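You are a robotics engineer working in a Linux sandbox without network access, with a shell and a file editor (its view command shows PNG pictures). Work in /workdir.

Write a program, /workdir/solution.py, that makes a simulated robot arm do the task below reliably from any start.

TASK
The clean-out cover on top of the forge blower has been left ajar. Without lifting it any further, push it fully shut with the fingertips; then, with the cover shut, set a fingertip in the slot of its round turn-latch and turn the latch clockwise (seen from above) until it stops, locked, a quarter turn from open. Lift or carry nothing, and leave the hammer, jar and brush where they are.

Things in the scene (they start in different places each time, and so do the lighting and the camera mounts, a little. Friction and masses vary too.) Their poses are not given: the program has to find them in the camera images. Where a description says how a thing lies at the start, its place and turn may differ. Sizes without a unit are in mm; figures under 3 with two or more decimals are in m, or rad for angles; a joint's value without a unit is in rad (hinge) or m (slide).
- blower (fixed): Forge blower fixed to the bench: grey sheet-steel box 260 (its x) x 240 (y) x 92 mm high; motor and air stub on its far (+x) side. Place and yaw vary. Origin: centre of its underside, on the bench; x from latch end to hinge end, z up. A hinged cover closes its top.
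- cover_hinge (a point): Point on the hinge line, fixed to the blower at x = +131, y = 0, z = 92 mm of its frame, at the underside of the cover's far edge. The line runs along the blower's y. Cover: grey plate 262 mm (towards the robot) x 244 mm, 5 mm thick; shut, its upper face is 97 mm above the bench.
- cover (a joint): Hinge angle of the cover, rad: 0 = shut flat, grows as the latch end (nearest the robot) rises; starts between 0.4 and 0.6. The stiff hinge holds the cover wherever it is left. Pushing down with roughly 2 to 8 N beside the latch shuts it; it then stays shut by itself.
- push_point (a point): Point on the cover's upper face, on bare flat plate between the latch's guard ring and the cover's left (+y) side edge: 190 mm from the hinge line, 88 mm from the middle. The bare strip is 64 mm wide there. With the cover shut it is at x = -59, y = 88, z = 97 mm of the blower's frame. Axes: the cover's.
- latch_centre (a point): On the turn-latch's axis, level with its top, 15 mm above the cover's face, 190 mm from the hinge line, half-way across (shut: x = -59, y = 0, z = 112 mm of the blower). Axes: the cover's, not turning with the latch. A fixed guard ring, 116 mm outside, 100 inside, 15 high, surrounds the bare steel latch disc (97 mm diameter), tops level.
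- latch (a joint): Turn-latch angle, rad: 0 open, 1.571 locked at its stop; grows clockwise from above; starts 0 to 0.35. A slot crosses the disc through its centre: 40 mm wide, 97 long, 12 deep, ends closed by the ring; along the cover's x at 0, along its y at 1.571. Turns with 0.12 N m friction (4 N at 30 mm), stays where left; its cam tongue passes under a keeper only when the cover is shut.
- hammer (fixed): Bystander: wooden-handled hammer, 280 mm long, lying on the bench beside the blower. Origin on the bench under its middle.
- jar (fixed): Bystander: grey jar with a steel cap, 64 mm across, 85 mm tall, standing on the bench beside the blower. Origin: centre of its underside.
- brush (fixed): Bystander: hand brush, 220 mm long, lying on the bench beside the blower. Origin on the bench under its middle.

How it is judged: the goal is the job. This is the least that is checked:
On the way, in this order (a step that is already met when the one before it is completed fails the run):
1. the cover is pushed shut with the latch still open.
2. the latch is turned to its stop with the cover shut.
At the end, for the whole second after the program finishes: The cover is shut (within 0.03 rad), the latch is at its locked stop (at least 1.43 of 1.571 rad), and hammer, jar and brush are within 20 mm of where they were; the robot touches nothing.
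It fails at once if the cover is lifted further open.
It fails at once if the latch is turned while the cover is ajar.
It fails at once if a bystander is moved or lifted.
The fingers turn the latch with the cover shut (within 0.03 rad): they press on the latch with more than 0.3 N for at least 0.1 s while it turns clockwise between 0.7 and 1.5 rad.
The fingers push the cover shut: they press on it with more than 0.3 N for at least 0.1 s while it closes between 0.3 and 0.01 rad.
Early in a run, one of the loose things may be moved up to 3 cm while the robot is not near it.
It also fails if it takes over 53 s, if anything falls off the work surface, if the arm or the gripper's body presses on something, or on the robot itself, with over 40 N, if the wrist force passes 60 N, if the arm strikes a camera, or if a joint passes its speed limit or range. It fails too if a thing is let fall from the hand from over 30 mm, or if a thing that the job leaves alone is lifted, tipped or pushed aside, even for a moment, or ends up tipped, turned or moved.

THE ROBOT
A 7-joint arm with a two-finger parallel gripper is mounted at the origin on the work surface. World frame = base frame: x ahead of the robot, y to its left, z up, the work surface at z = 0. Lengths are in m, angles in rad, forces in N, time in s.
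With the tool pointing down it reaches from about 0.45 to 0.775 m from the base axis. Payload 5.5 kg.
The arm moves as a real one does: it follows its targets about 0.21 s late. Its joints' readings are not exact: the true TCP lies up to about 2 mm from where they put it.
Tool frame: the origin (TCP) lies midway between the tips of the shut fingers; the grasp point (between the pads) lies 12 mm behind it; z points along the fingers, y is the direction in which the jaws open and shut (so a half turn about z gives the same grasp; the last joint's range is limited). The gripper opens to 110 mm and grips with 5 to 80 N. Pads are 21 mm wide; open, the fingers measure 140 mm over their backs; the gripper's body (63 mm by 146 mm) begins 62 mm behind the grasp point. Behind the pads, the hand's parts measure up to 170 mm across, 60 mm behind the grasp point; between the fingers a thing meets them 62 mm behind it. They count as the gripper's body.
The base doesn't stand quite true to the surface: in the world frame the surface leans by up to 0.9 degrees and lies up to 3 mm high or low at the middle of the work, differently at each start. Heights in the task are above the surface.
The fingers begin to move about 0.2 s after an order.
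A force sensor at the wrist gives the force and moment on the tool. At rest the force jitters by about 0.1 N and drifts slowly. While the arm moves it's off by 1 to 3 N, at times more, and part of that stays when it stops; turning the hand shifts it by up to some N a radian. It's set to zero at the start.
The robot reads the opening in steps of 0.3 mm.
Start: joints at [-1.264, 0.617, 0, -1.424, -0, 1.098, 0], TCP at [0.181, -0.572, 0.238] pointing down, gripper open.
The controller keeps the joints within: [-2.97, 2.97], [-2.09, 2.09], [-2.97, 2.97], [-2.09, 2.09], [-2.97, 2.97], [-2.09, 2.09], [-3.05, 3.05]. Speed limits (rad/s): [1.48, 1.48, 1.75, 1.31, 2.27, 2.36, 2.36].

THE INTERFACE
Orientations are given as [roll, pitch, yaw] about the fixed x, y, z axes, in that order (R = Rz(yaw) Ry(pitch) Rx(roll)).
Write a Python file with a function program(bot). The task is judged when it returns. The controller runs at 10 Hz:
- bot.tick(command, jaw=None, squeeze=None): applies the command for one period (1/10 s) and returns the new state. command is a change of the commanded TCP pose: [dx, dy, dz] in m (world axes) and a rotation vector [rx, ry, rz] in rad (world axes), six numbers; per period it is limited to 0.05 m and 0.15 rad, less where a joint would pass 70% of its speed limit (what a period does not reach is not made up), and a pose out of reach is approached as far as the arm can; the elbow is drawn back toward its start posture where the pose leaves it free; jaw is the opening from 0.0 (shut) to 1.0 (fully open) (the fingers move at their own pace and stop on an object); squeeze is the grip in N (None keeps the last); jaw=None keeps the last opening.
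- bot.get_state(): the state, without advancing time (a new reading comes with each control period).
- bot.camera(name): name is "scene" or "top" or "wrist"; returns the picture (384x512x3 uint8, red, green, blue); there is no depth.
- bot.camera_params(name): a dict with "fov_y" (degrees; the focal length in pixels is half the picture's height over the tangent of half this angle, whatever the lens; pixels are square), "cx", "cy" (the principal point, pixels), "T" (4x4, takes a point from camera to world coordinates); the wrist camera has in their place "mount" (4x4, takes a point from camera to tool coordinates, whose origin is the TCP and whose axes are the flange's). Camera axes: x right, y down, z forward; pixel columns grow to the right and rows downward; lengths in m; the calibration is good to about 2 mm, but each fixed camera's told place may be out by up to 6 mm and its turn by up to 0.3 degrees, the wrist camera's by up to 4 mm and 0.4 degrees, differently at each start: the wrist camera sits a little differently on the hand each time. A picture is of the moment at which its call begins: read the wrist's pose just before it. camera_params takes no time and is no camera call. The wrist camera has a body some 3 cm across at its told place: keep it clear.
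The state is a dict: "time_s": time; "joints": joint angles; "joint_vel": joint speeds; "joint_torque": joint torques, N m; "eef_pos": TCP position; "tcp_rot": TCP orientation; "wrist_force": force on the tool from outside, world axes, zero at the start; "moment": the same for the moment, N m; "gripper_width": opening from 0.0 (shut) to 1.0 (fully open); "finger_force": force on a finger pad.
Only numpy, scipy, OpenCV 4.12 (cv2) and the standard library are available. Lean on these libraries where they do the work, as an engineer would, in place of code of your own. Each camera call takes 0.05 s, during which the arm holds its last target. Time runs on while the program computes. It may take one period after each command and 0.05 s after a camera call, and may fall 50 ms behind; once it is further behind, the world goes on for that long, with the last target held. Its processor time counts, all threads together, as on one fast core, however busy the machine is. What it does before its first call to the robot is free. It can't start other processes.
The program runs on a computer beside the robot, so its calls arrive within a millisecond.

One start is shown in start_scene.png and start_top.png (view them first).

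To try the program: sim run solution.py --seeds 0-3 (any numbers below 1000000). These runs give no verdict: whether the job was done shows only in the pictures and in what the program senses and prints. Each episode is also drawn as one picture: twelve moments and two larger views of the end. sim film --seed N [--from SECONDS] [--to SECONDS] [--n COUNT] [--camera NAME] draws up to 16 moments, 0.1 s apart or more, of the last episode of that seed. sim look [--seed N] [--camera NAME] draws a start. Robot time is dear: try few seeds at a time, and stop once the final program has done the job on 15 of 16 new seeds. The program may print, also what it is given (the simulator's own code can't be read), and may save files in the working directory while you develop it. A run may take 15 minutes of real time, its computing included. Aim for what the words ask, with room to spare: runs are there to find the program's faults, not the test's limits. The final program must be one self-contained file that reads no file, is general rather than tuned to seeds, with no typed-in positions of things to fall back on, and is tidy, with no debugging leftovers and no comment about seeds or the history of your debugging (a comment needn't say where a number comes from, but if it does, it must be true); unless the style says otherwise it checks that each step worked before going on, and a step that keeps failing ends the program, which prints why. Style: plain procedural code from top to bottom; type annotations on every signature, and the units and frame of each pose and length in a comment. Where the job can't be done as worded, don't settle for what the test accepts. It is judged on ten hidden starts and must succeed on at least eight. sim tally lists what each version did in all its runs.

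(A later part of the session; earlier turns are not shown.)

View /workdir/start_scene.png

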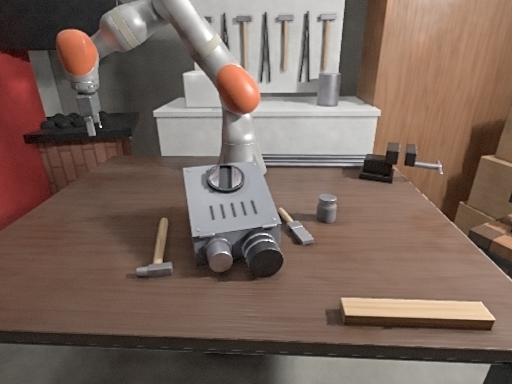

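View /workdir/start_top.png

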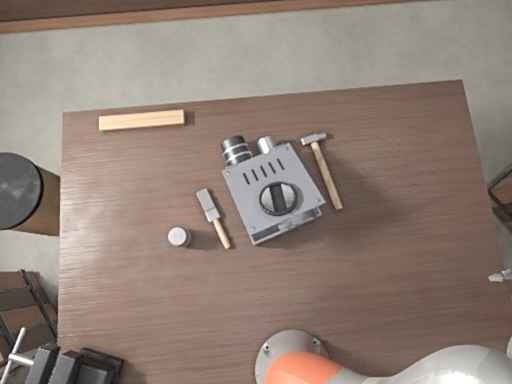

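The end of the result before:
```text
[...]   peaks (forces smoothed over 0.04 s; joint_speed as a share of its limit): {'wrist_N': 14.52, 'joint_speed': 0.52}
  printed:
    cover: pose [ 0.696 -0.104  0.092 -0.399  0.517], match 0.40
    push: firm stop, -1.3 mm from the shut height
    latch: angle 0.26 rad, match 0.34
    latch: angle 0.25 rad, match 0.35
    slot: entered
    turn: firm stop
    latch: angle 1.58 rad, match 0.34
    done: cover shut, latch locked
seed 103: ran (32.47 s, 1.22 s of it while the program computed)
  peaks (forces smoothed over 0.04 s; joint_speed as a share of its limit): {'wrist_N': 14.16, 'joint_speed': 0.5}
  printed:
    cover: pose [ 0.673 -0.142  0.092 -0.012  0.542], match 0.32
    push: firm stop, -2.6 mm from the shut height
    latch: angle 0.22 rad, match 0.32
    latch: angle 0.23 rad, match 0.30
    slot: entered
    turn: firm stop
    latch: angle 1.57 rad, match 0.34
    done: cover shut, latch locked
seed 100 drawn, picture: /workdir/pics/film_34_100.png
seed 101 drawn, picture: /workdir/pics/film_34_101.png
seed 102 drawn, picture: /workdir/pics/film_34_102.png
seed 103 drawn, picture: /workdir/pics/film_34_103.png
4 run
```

```bash
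cd /workdir; for r in 104-109 110-115; do sim run solution.py --seeds $r | grep -v -e drawn -e printed; done; sim tally
python3 -c "
import cv2,glob,numpy as np
F=[glob.glob(f'pics/film_*_{s}.png')[0] for s in range(100,116)]
I=[cv2.resize(cv2.imread(f)[675:],(660,248),interpolation=cv2.INTER_AREA) for f in F]
I+=[I[0]*0]*2
cv2.imwrite('m.png',np.vstack([np.hstack(I[i:i+3]) for i in range(0,18,3)]))
I=[cv2.imread(f) for f in F]; I=[np.hstack([i[:225,:300],i[450:675,900:]]) for i in I]+[np.zeros((225,600,3),np.uint8)]*2
cv2.imwrite('m2.png',np.vstack([np.hstack(I[i:i+3]) for i in range(0,18,3)]))"
```

View /workdir/m.png

View /workdir/m2.png

```text
seed 104: ran (31.64 s, 1.29 s of it while the program computed)
  peaks (forces smoothed over 0.04 s; joint_speed as a share of its limit): {'wrist_N': 13.16, 'joint_speed': 0.53}
    cover: pose [ 0.69   0.061  0.092 -0.298  0.419], match 0.39
    push: firm stop, +1.2 mm from the shut height
    latch: angle 0.28 rad, match 0.32
    latch: angle 0.28 rad, match 0.30
    slot: entered
    turn: firm stop
    latch: angle 1.57 rad, match 0.31
    done: cover shut, latch locked
seed 105: ran (31.66 s, 1.21 s of it while the program computed)
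  peaks (forces smoothed over 0.04 s; joint_speed as a share of its limit): {'wrist_N': 19.68, 'joint_speed': 0.52}
    cover: pose [ 0.704  0.062  0.092 -0.029  0.546], match 0.31
    push: firm stop, +3.4 mm from the shut height
    latch: angle 0.21 rad, match 0.36
    latch: angle 0.21 rad, match 0.33
    slot: entered
    turn: firm stop
    latch: angle 1.57 rad, match 0.36
    done: cover shut, latch locked
seed 106: ran (32.35 s, 1.3 s of it while the program computed)
  peaks (forces smoothed over 0.04 s; joint_speed as a share of its limit): {'wrist_N': 15.29, 'joint_speed': 0.51}
    cover: pose [ 0.699 -0.161  0.092 -0.184  0.472], match 0.51
    push: firm stop, -0.9 mm from the shut height
    latch: angle 0.20 rad, match 0.33
    latch: angle 0.18 rad, match 0.32
    slot: entered
    turn: firm stop
    latch: angle 1.58 rad, match 0.33
    done: cover shut, latch locked
seed 107: ran (31.87 s, 1.43 s of it while the program computed)
  peaks (forces smoothed over 0.04 s; joint_speed as a share of its limit): {'wrist_N': 17.52, 'joint_speed': 0.51}
    cover: pose [ 0.644 -0.043  0.092  0.118  0.434], match 0.45
    push: firm stop, +0.7 mm from the shut height
    latch: angle 0.04 rad, match 0.37
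    latch: angle 0.04 rad, match 0.36
    slot: entered
    turn: firm stop
    latch: angle 1.57 rad, match 0.38
    done: cover shut, latch locked
seed 108: ran (32.1 s, 1.45 s of it while the program computed)
  peaks (forces smoothed over 0.04 s; joint_speed as a share of its limit): {'wrist_N': 13.14, 'joint_speed': 0.53}
    cover: pose [0.666 0.128 0.092 0.038 0.556], match 0.41
    push: firm stop, +2.8 mm from the shut height
    latch: angle 0.30 rad, match 0.34
    latch: angle 0.30 rad, match 0.30
    slot: entered
    turn: firm stop
    latch: angle 1.58 rad, match 0.35
    done: cover shut, latch locked
seed 109: ran (32.57 s, 1.92 s of it while the program computed)
  peaks (forces smoothed over 0.04 s; joint_speed as a share of its limit): {'wrist_N': 17.14, 'joint_speed': 0.53}
    cover: pose [0.645 0.12  0.092 0.051 0.414], match 0.36
    push: firm stop, +0.8 mm from the shut height
    latch: angle 0.15 rad, match 0.37
    latch: angle 0.15 rad, match 0.34
    slot: entered
    turn: firm stop
    latch: angle 1.57 rad, match 0.36
    done: cover shut, latch locked
6 run
seed 110: ran (32.25 s, 1.3 s of it while the program computed)
  peaks (forces smoothed over 0.04 s; joint_speed as a share of its limit): {'wrist_N': 15.6, 'joint_speed': 0.51}
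    cover: pose [0.732 0.043 0.092 0.083 0.479], match 0.39
    push: firm stop, +0.8 mm from the shut height
    latch: angle 0.25 rad, match 0.34
    latch: angle 0.25 rad, match 0.32
    slot: entered
    turn: firm stop
    latch: angle 1.57 rad, match 0.35
    done: cover shut, latch locked
seed 111: ran (31.51 s, 1.16 s of it while the program computed)
  peaks (forces smoothed over 0.04 s; joint_speed as a share of its limit): {'wrist_N': 21.42, 'joint_speed': 0.5}
    cover: pose [0.704 0.031 0.092 0.254 0.528], match 0.39
    push: firm stop, +2.6 mm from the shut height
    latch: angle 0.26 rad, match 0.33
    latch: angle 0.26 rad, match 0.29
    slot: entered
    turn: firm stop
    latch: angle 1.57 rad, match 0.33
    done: cover shut, latch locked
seed 112: ran (33.43 s, 0.98 s of it while the program computed)
  peaks (forces smoothed over 0.04 s; joint_speed as a share of its limit): {'wrist_N': 15.06, 'joint_speed': 0.54}
    cover: pose [ 0.623  0.119  0.092 -0.291  0.56 ], match 0.39
    push: firm stop, -3.9 mm from the shut height
    latch: angle 0.27 rad, match 0.35
    latch: angle 0.28 rad, match 0.32
    slot: entered
    turn: firm stop
    latch: angle 1.57 rad, match 0.35
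    done: cover shut, latch locked
seed 113: ran (31.94 s, 1.29 s of it while the program computed)
  peaks (forces smoothed over 0.04 s; joint_speed as a share of its limit): {'wrist_N': 14.54, 'joint_speed': 0.51}
    cover: pose [0.625 0.071 0.092 0.381 0.568], match 0.42
    push: firm stop, +3.2 mm from the shut height
    latch: angle 0.07 rad, match 0.34
    latch: angle 0.07 rad, match 0.32
    slot: entered
    turn: firm stop
    latch: angle 1.57 rad, match 0.34
    done: cover shut, latch locked
seed 114: ran (32.37 s, 1.43 s of it while the program computed)
  peaks (forces smoothed over 0.04 s; joint_speed as a share of its limit): {'wrist_N': 17.33, 'joint_speed': 0.5}
    cover: pose [ 0.708 -0.179  0.092 -0.068  0.599], match 0.39
    push: firm stop, +0.0 mm from the shut height
    latch: angle 0.13 rad, match 0.37
    latch: angle 0.14 rad, match 0.33
    slot: entered
    turn: firm stop
    latch: angle 1.57 rad, match 0.36
    done: cover shut, latch locked
seed 115: ran (32.57 s, 1.12 s of it while the program computed)
  peaks (forces smoothed over 0.04 s; joint_speed as a share of its limit): {'wrist_N': 17.79, 'joint_speed': 0.51}
    cover: pose [0.724 0.162 0.092 0.316 0.54 ], match 0.39
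    push: firm stop, -0.8 mm from the shut height
    latch: angle 0.31 rad, match 0.36
    latch: angle 0.31 rad, match 0.34
    slot: entered
    turn: firm stop
    latch: angle 1.57 rad, match 0.36
    done: cover shut, latch locked
6 run
version 1, probe.py: 1 runs, on seeds 1; peak wrist force 0 N, highest fall 0 mm
version 2, probe.py: 12 runs, on seeds 0-11; peak wrist force 0 N, highest fall 0 mm
version 3, probe.py: 12 runs, on seeds 0-11; peak wrist force 0 N, highest fall 0 mm
version 4, dev.py: 1 runs, on seeds 1; peak wrist force 45 N, highest fall 0 mm
version 5, dev.py: 4 runs, on seeds 1,4,7-8; peak wrist force 18 N, highest fall 0 mm
version 6, solution.py as it stands: 16 runs, on seeds 100-115; peak wrist force 21 N, highest fall 0 mm
```

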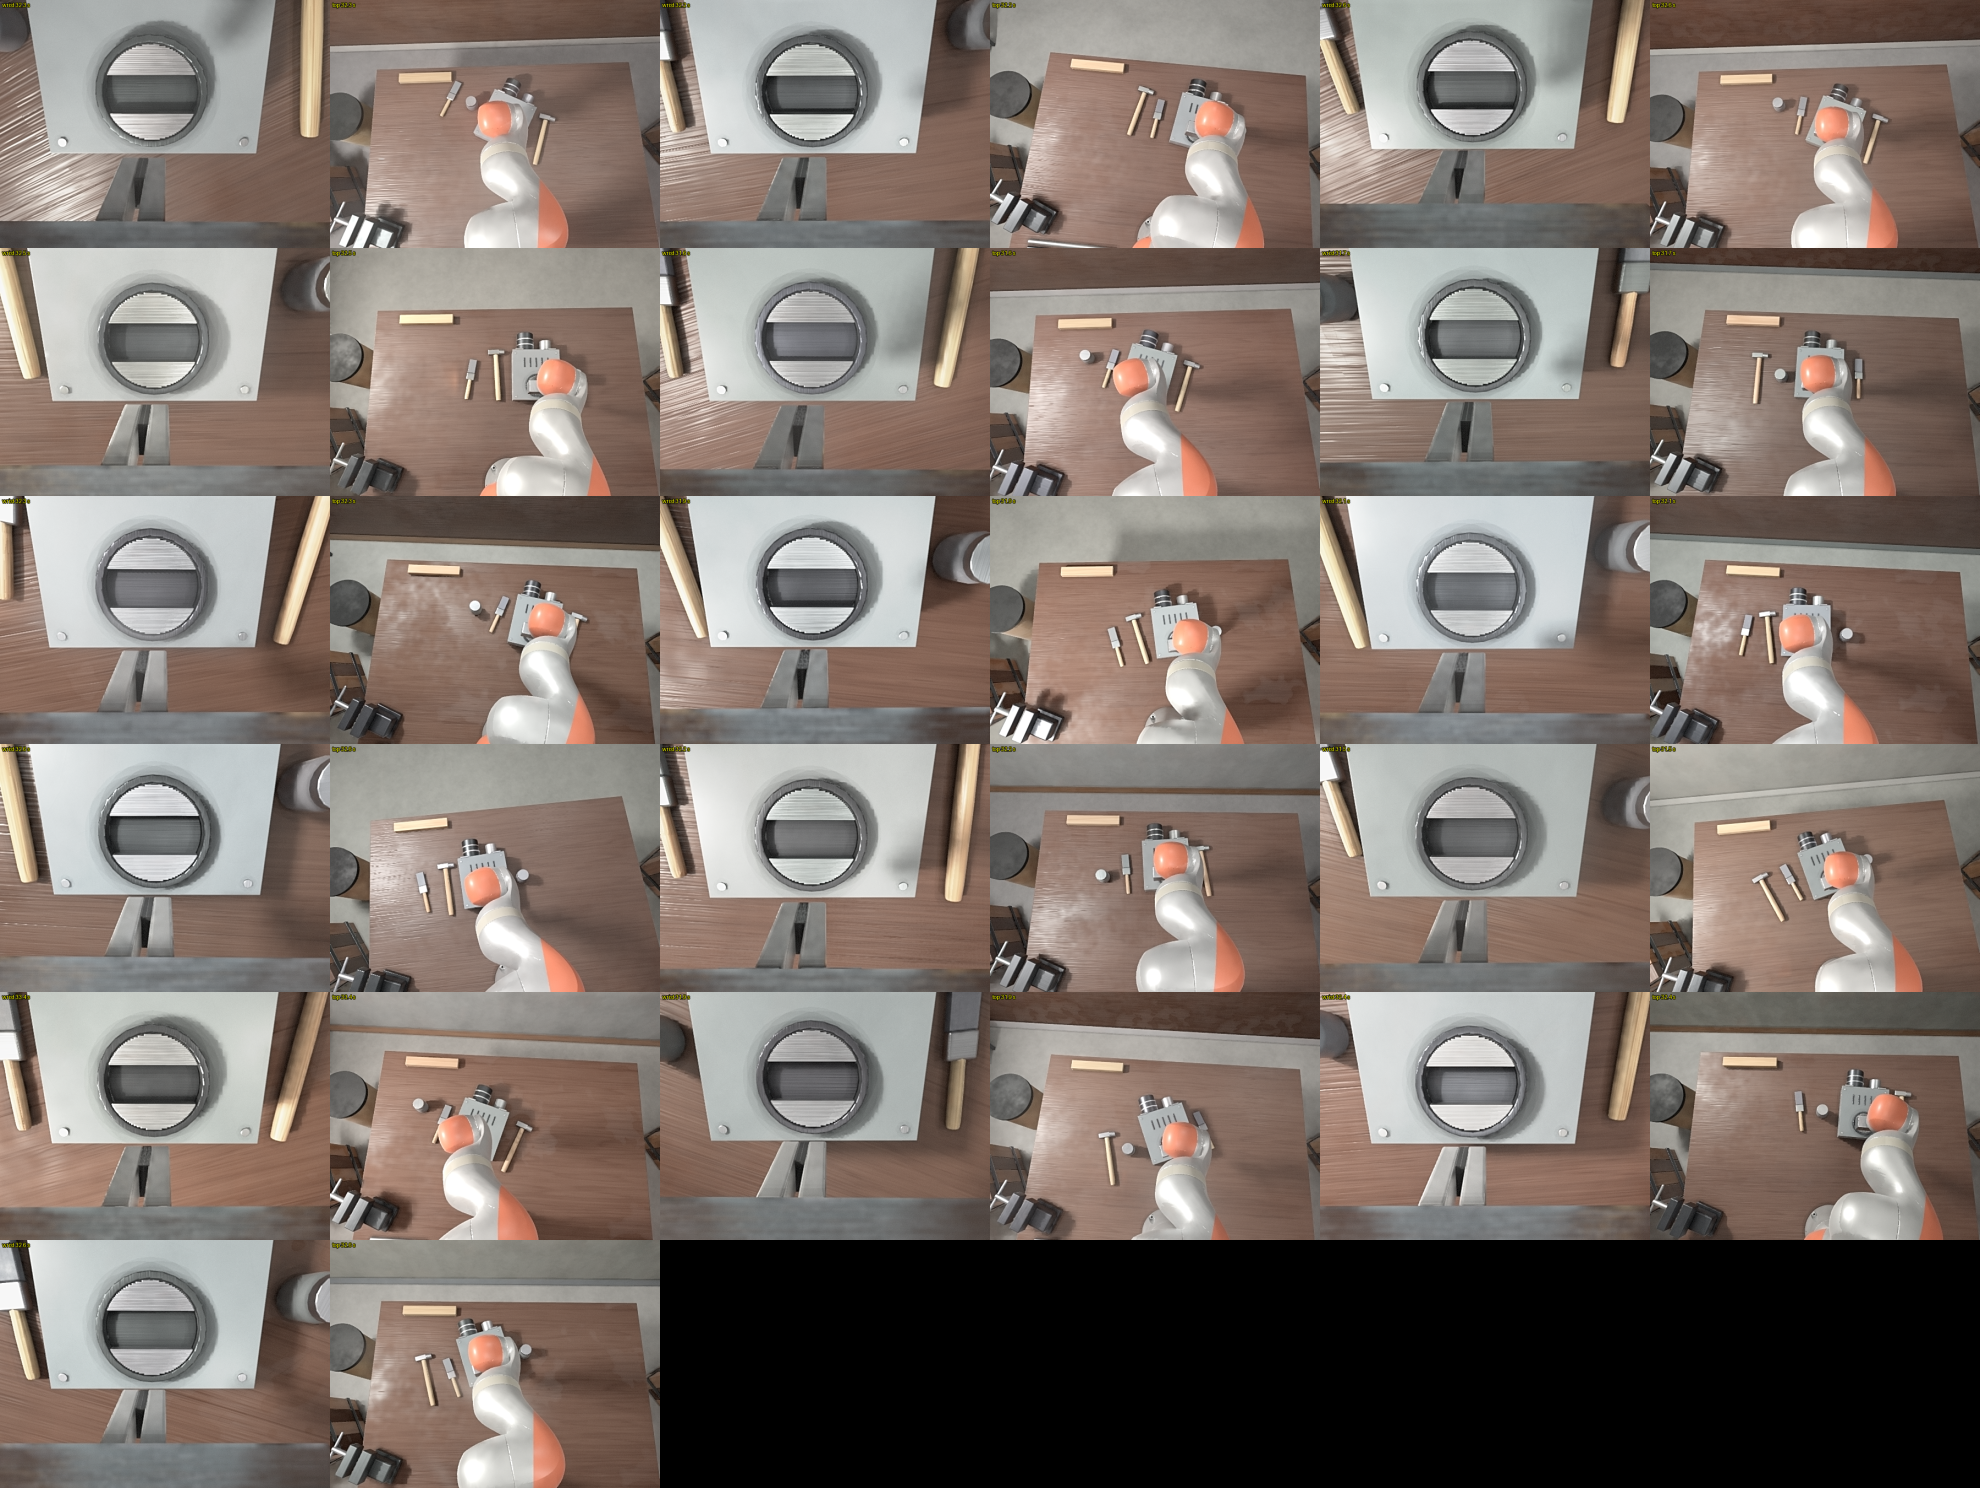

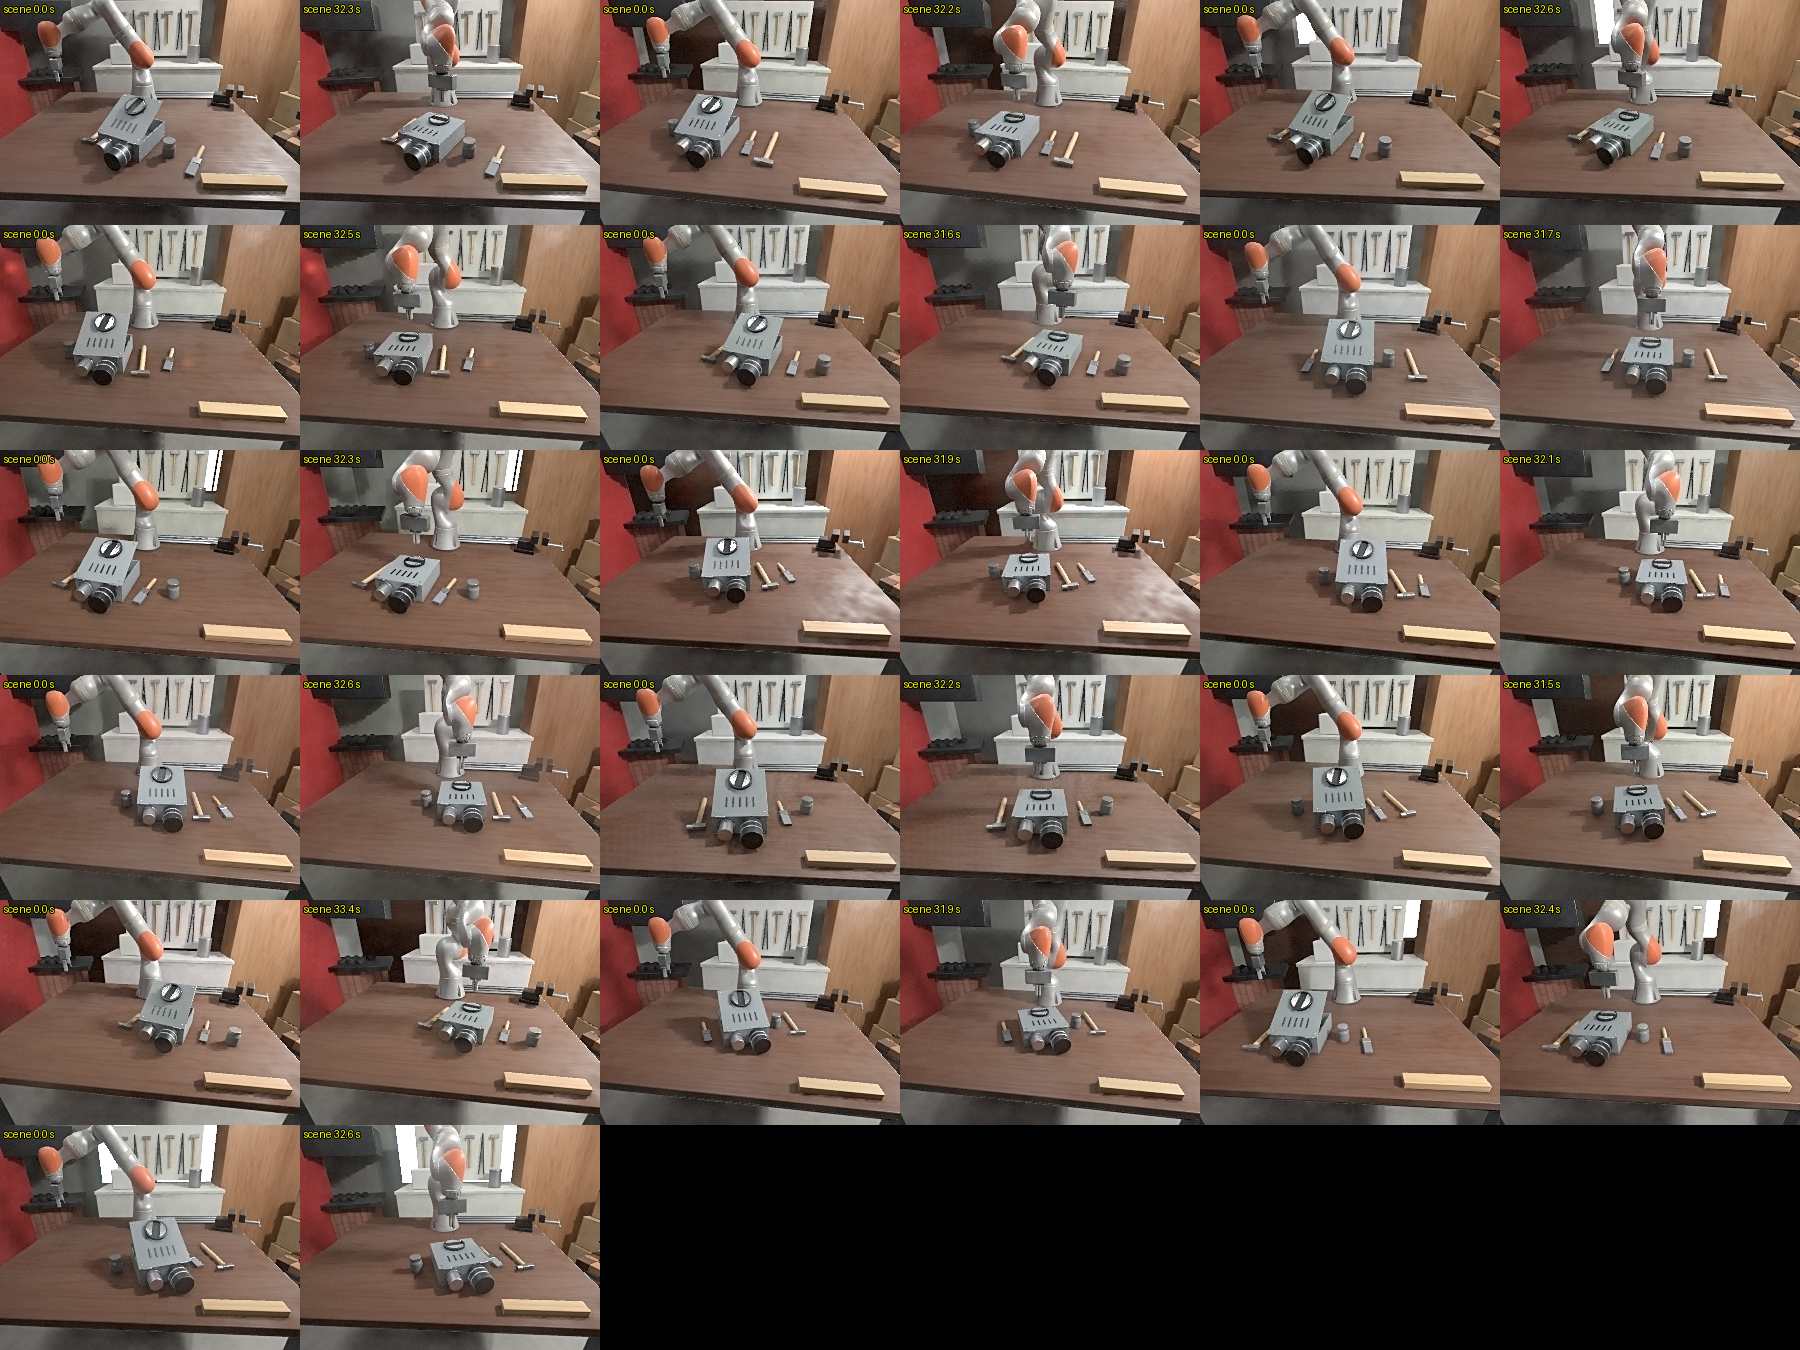

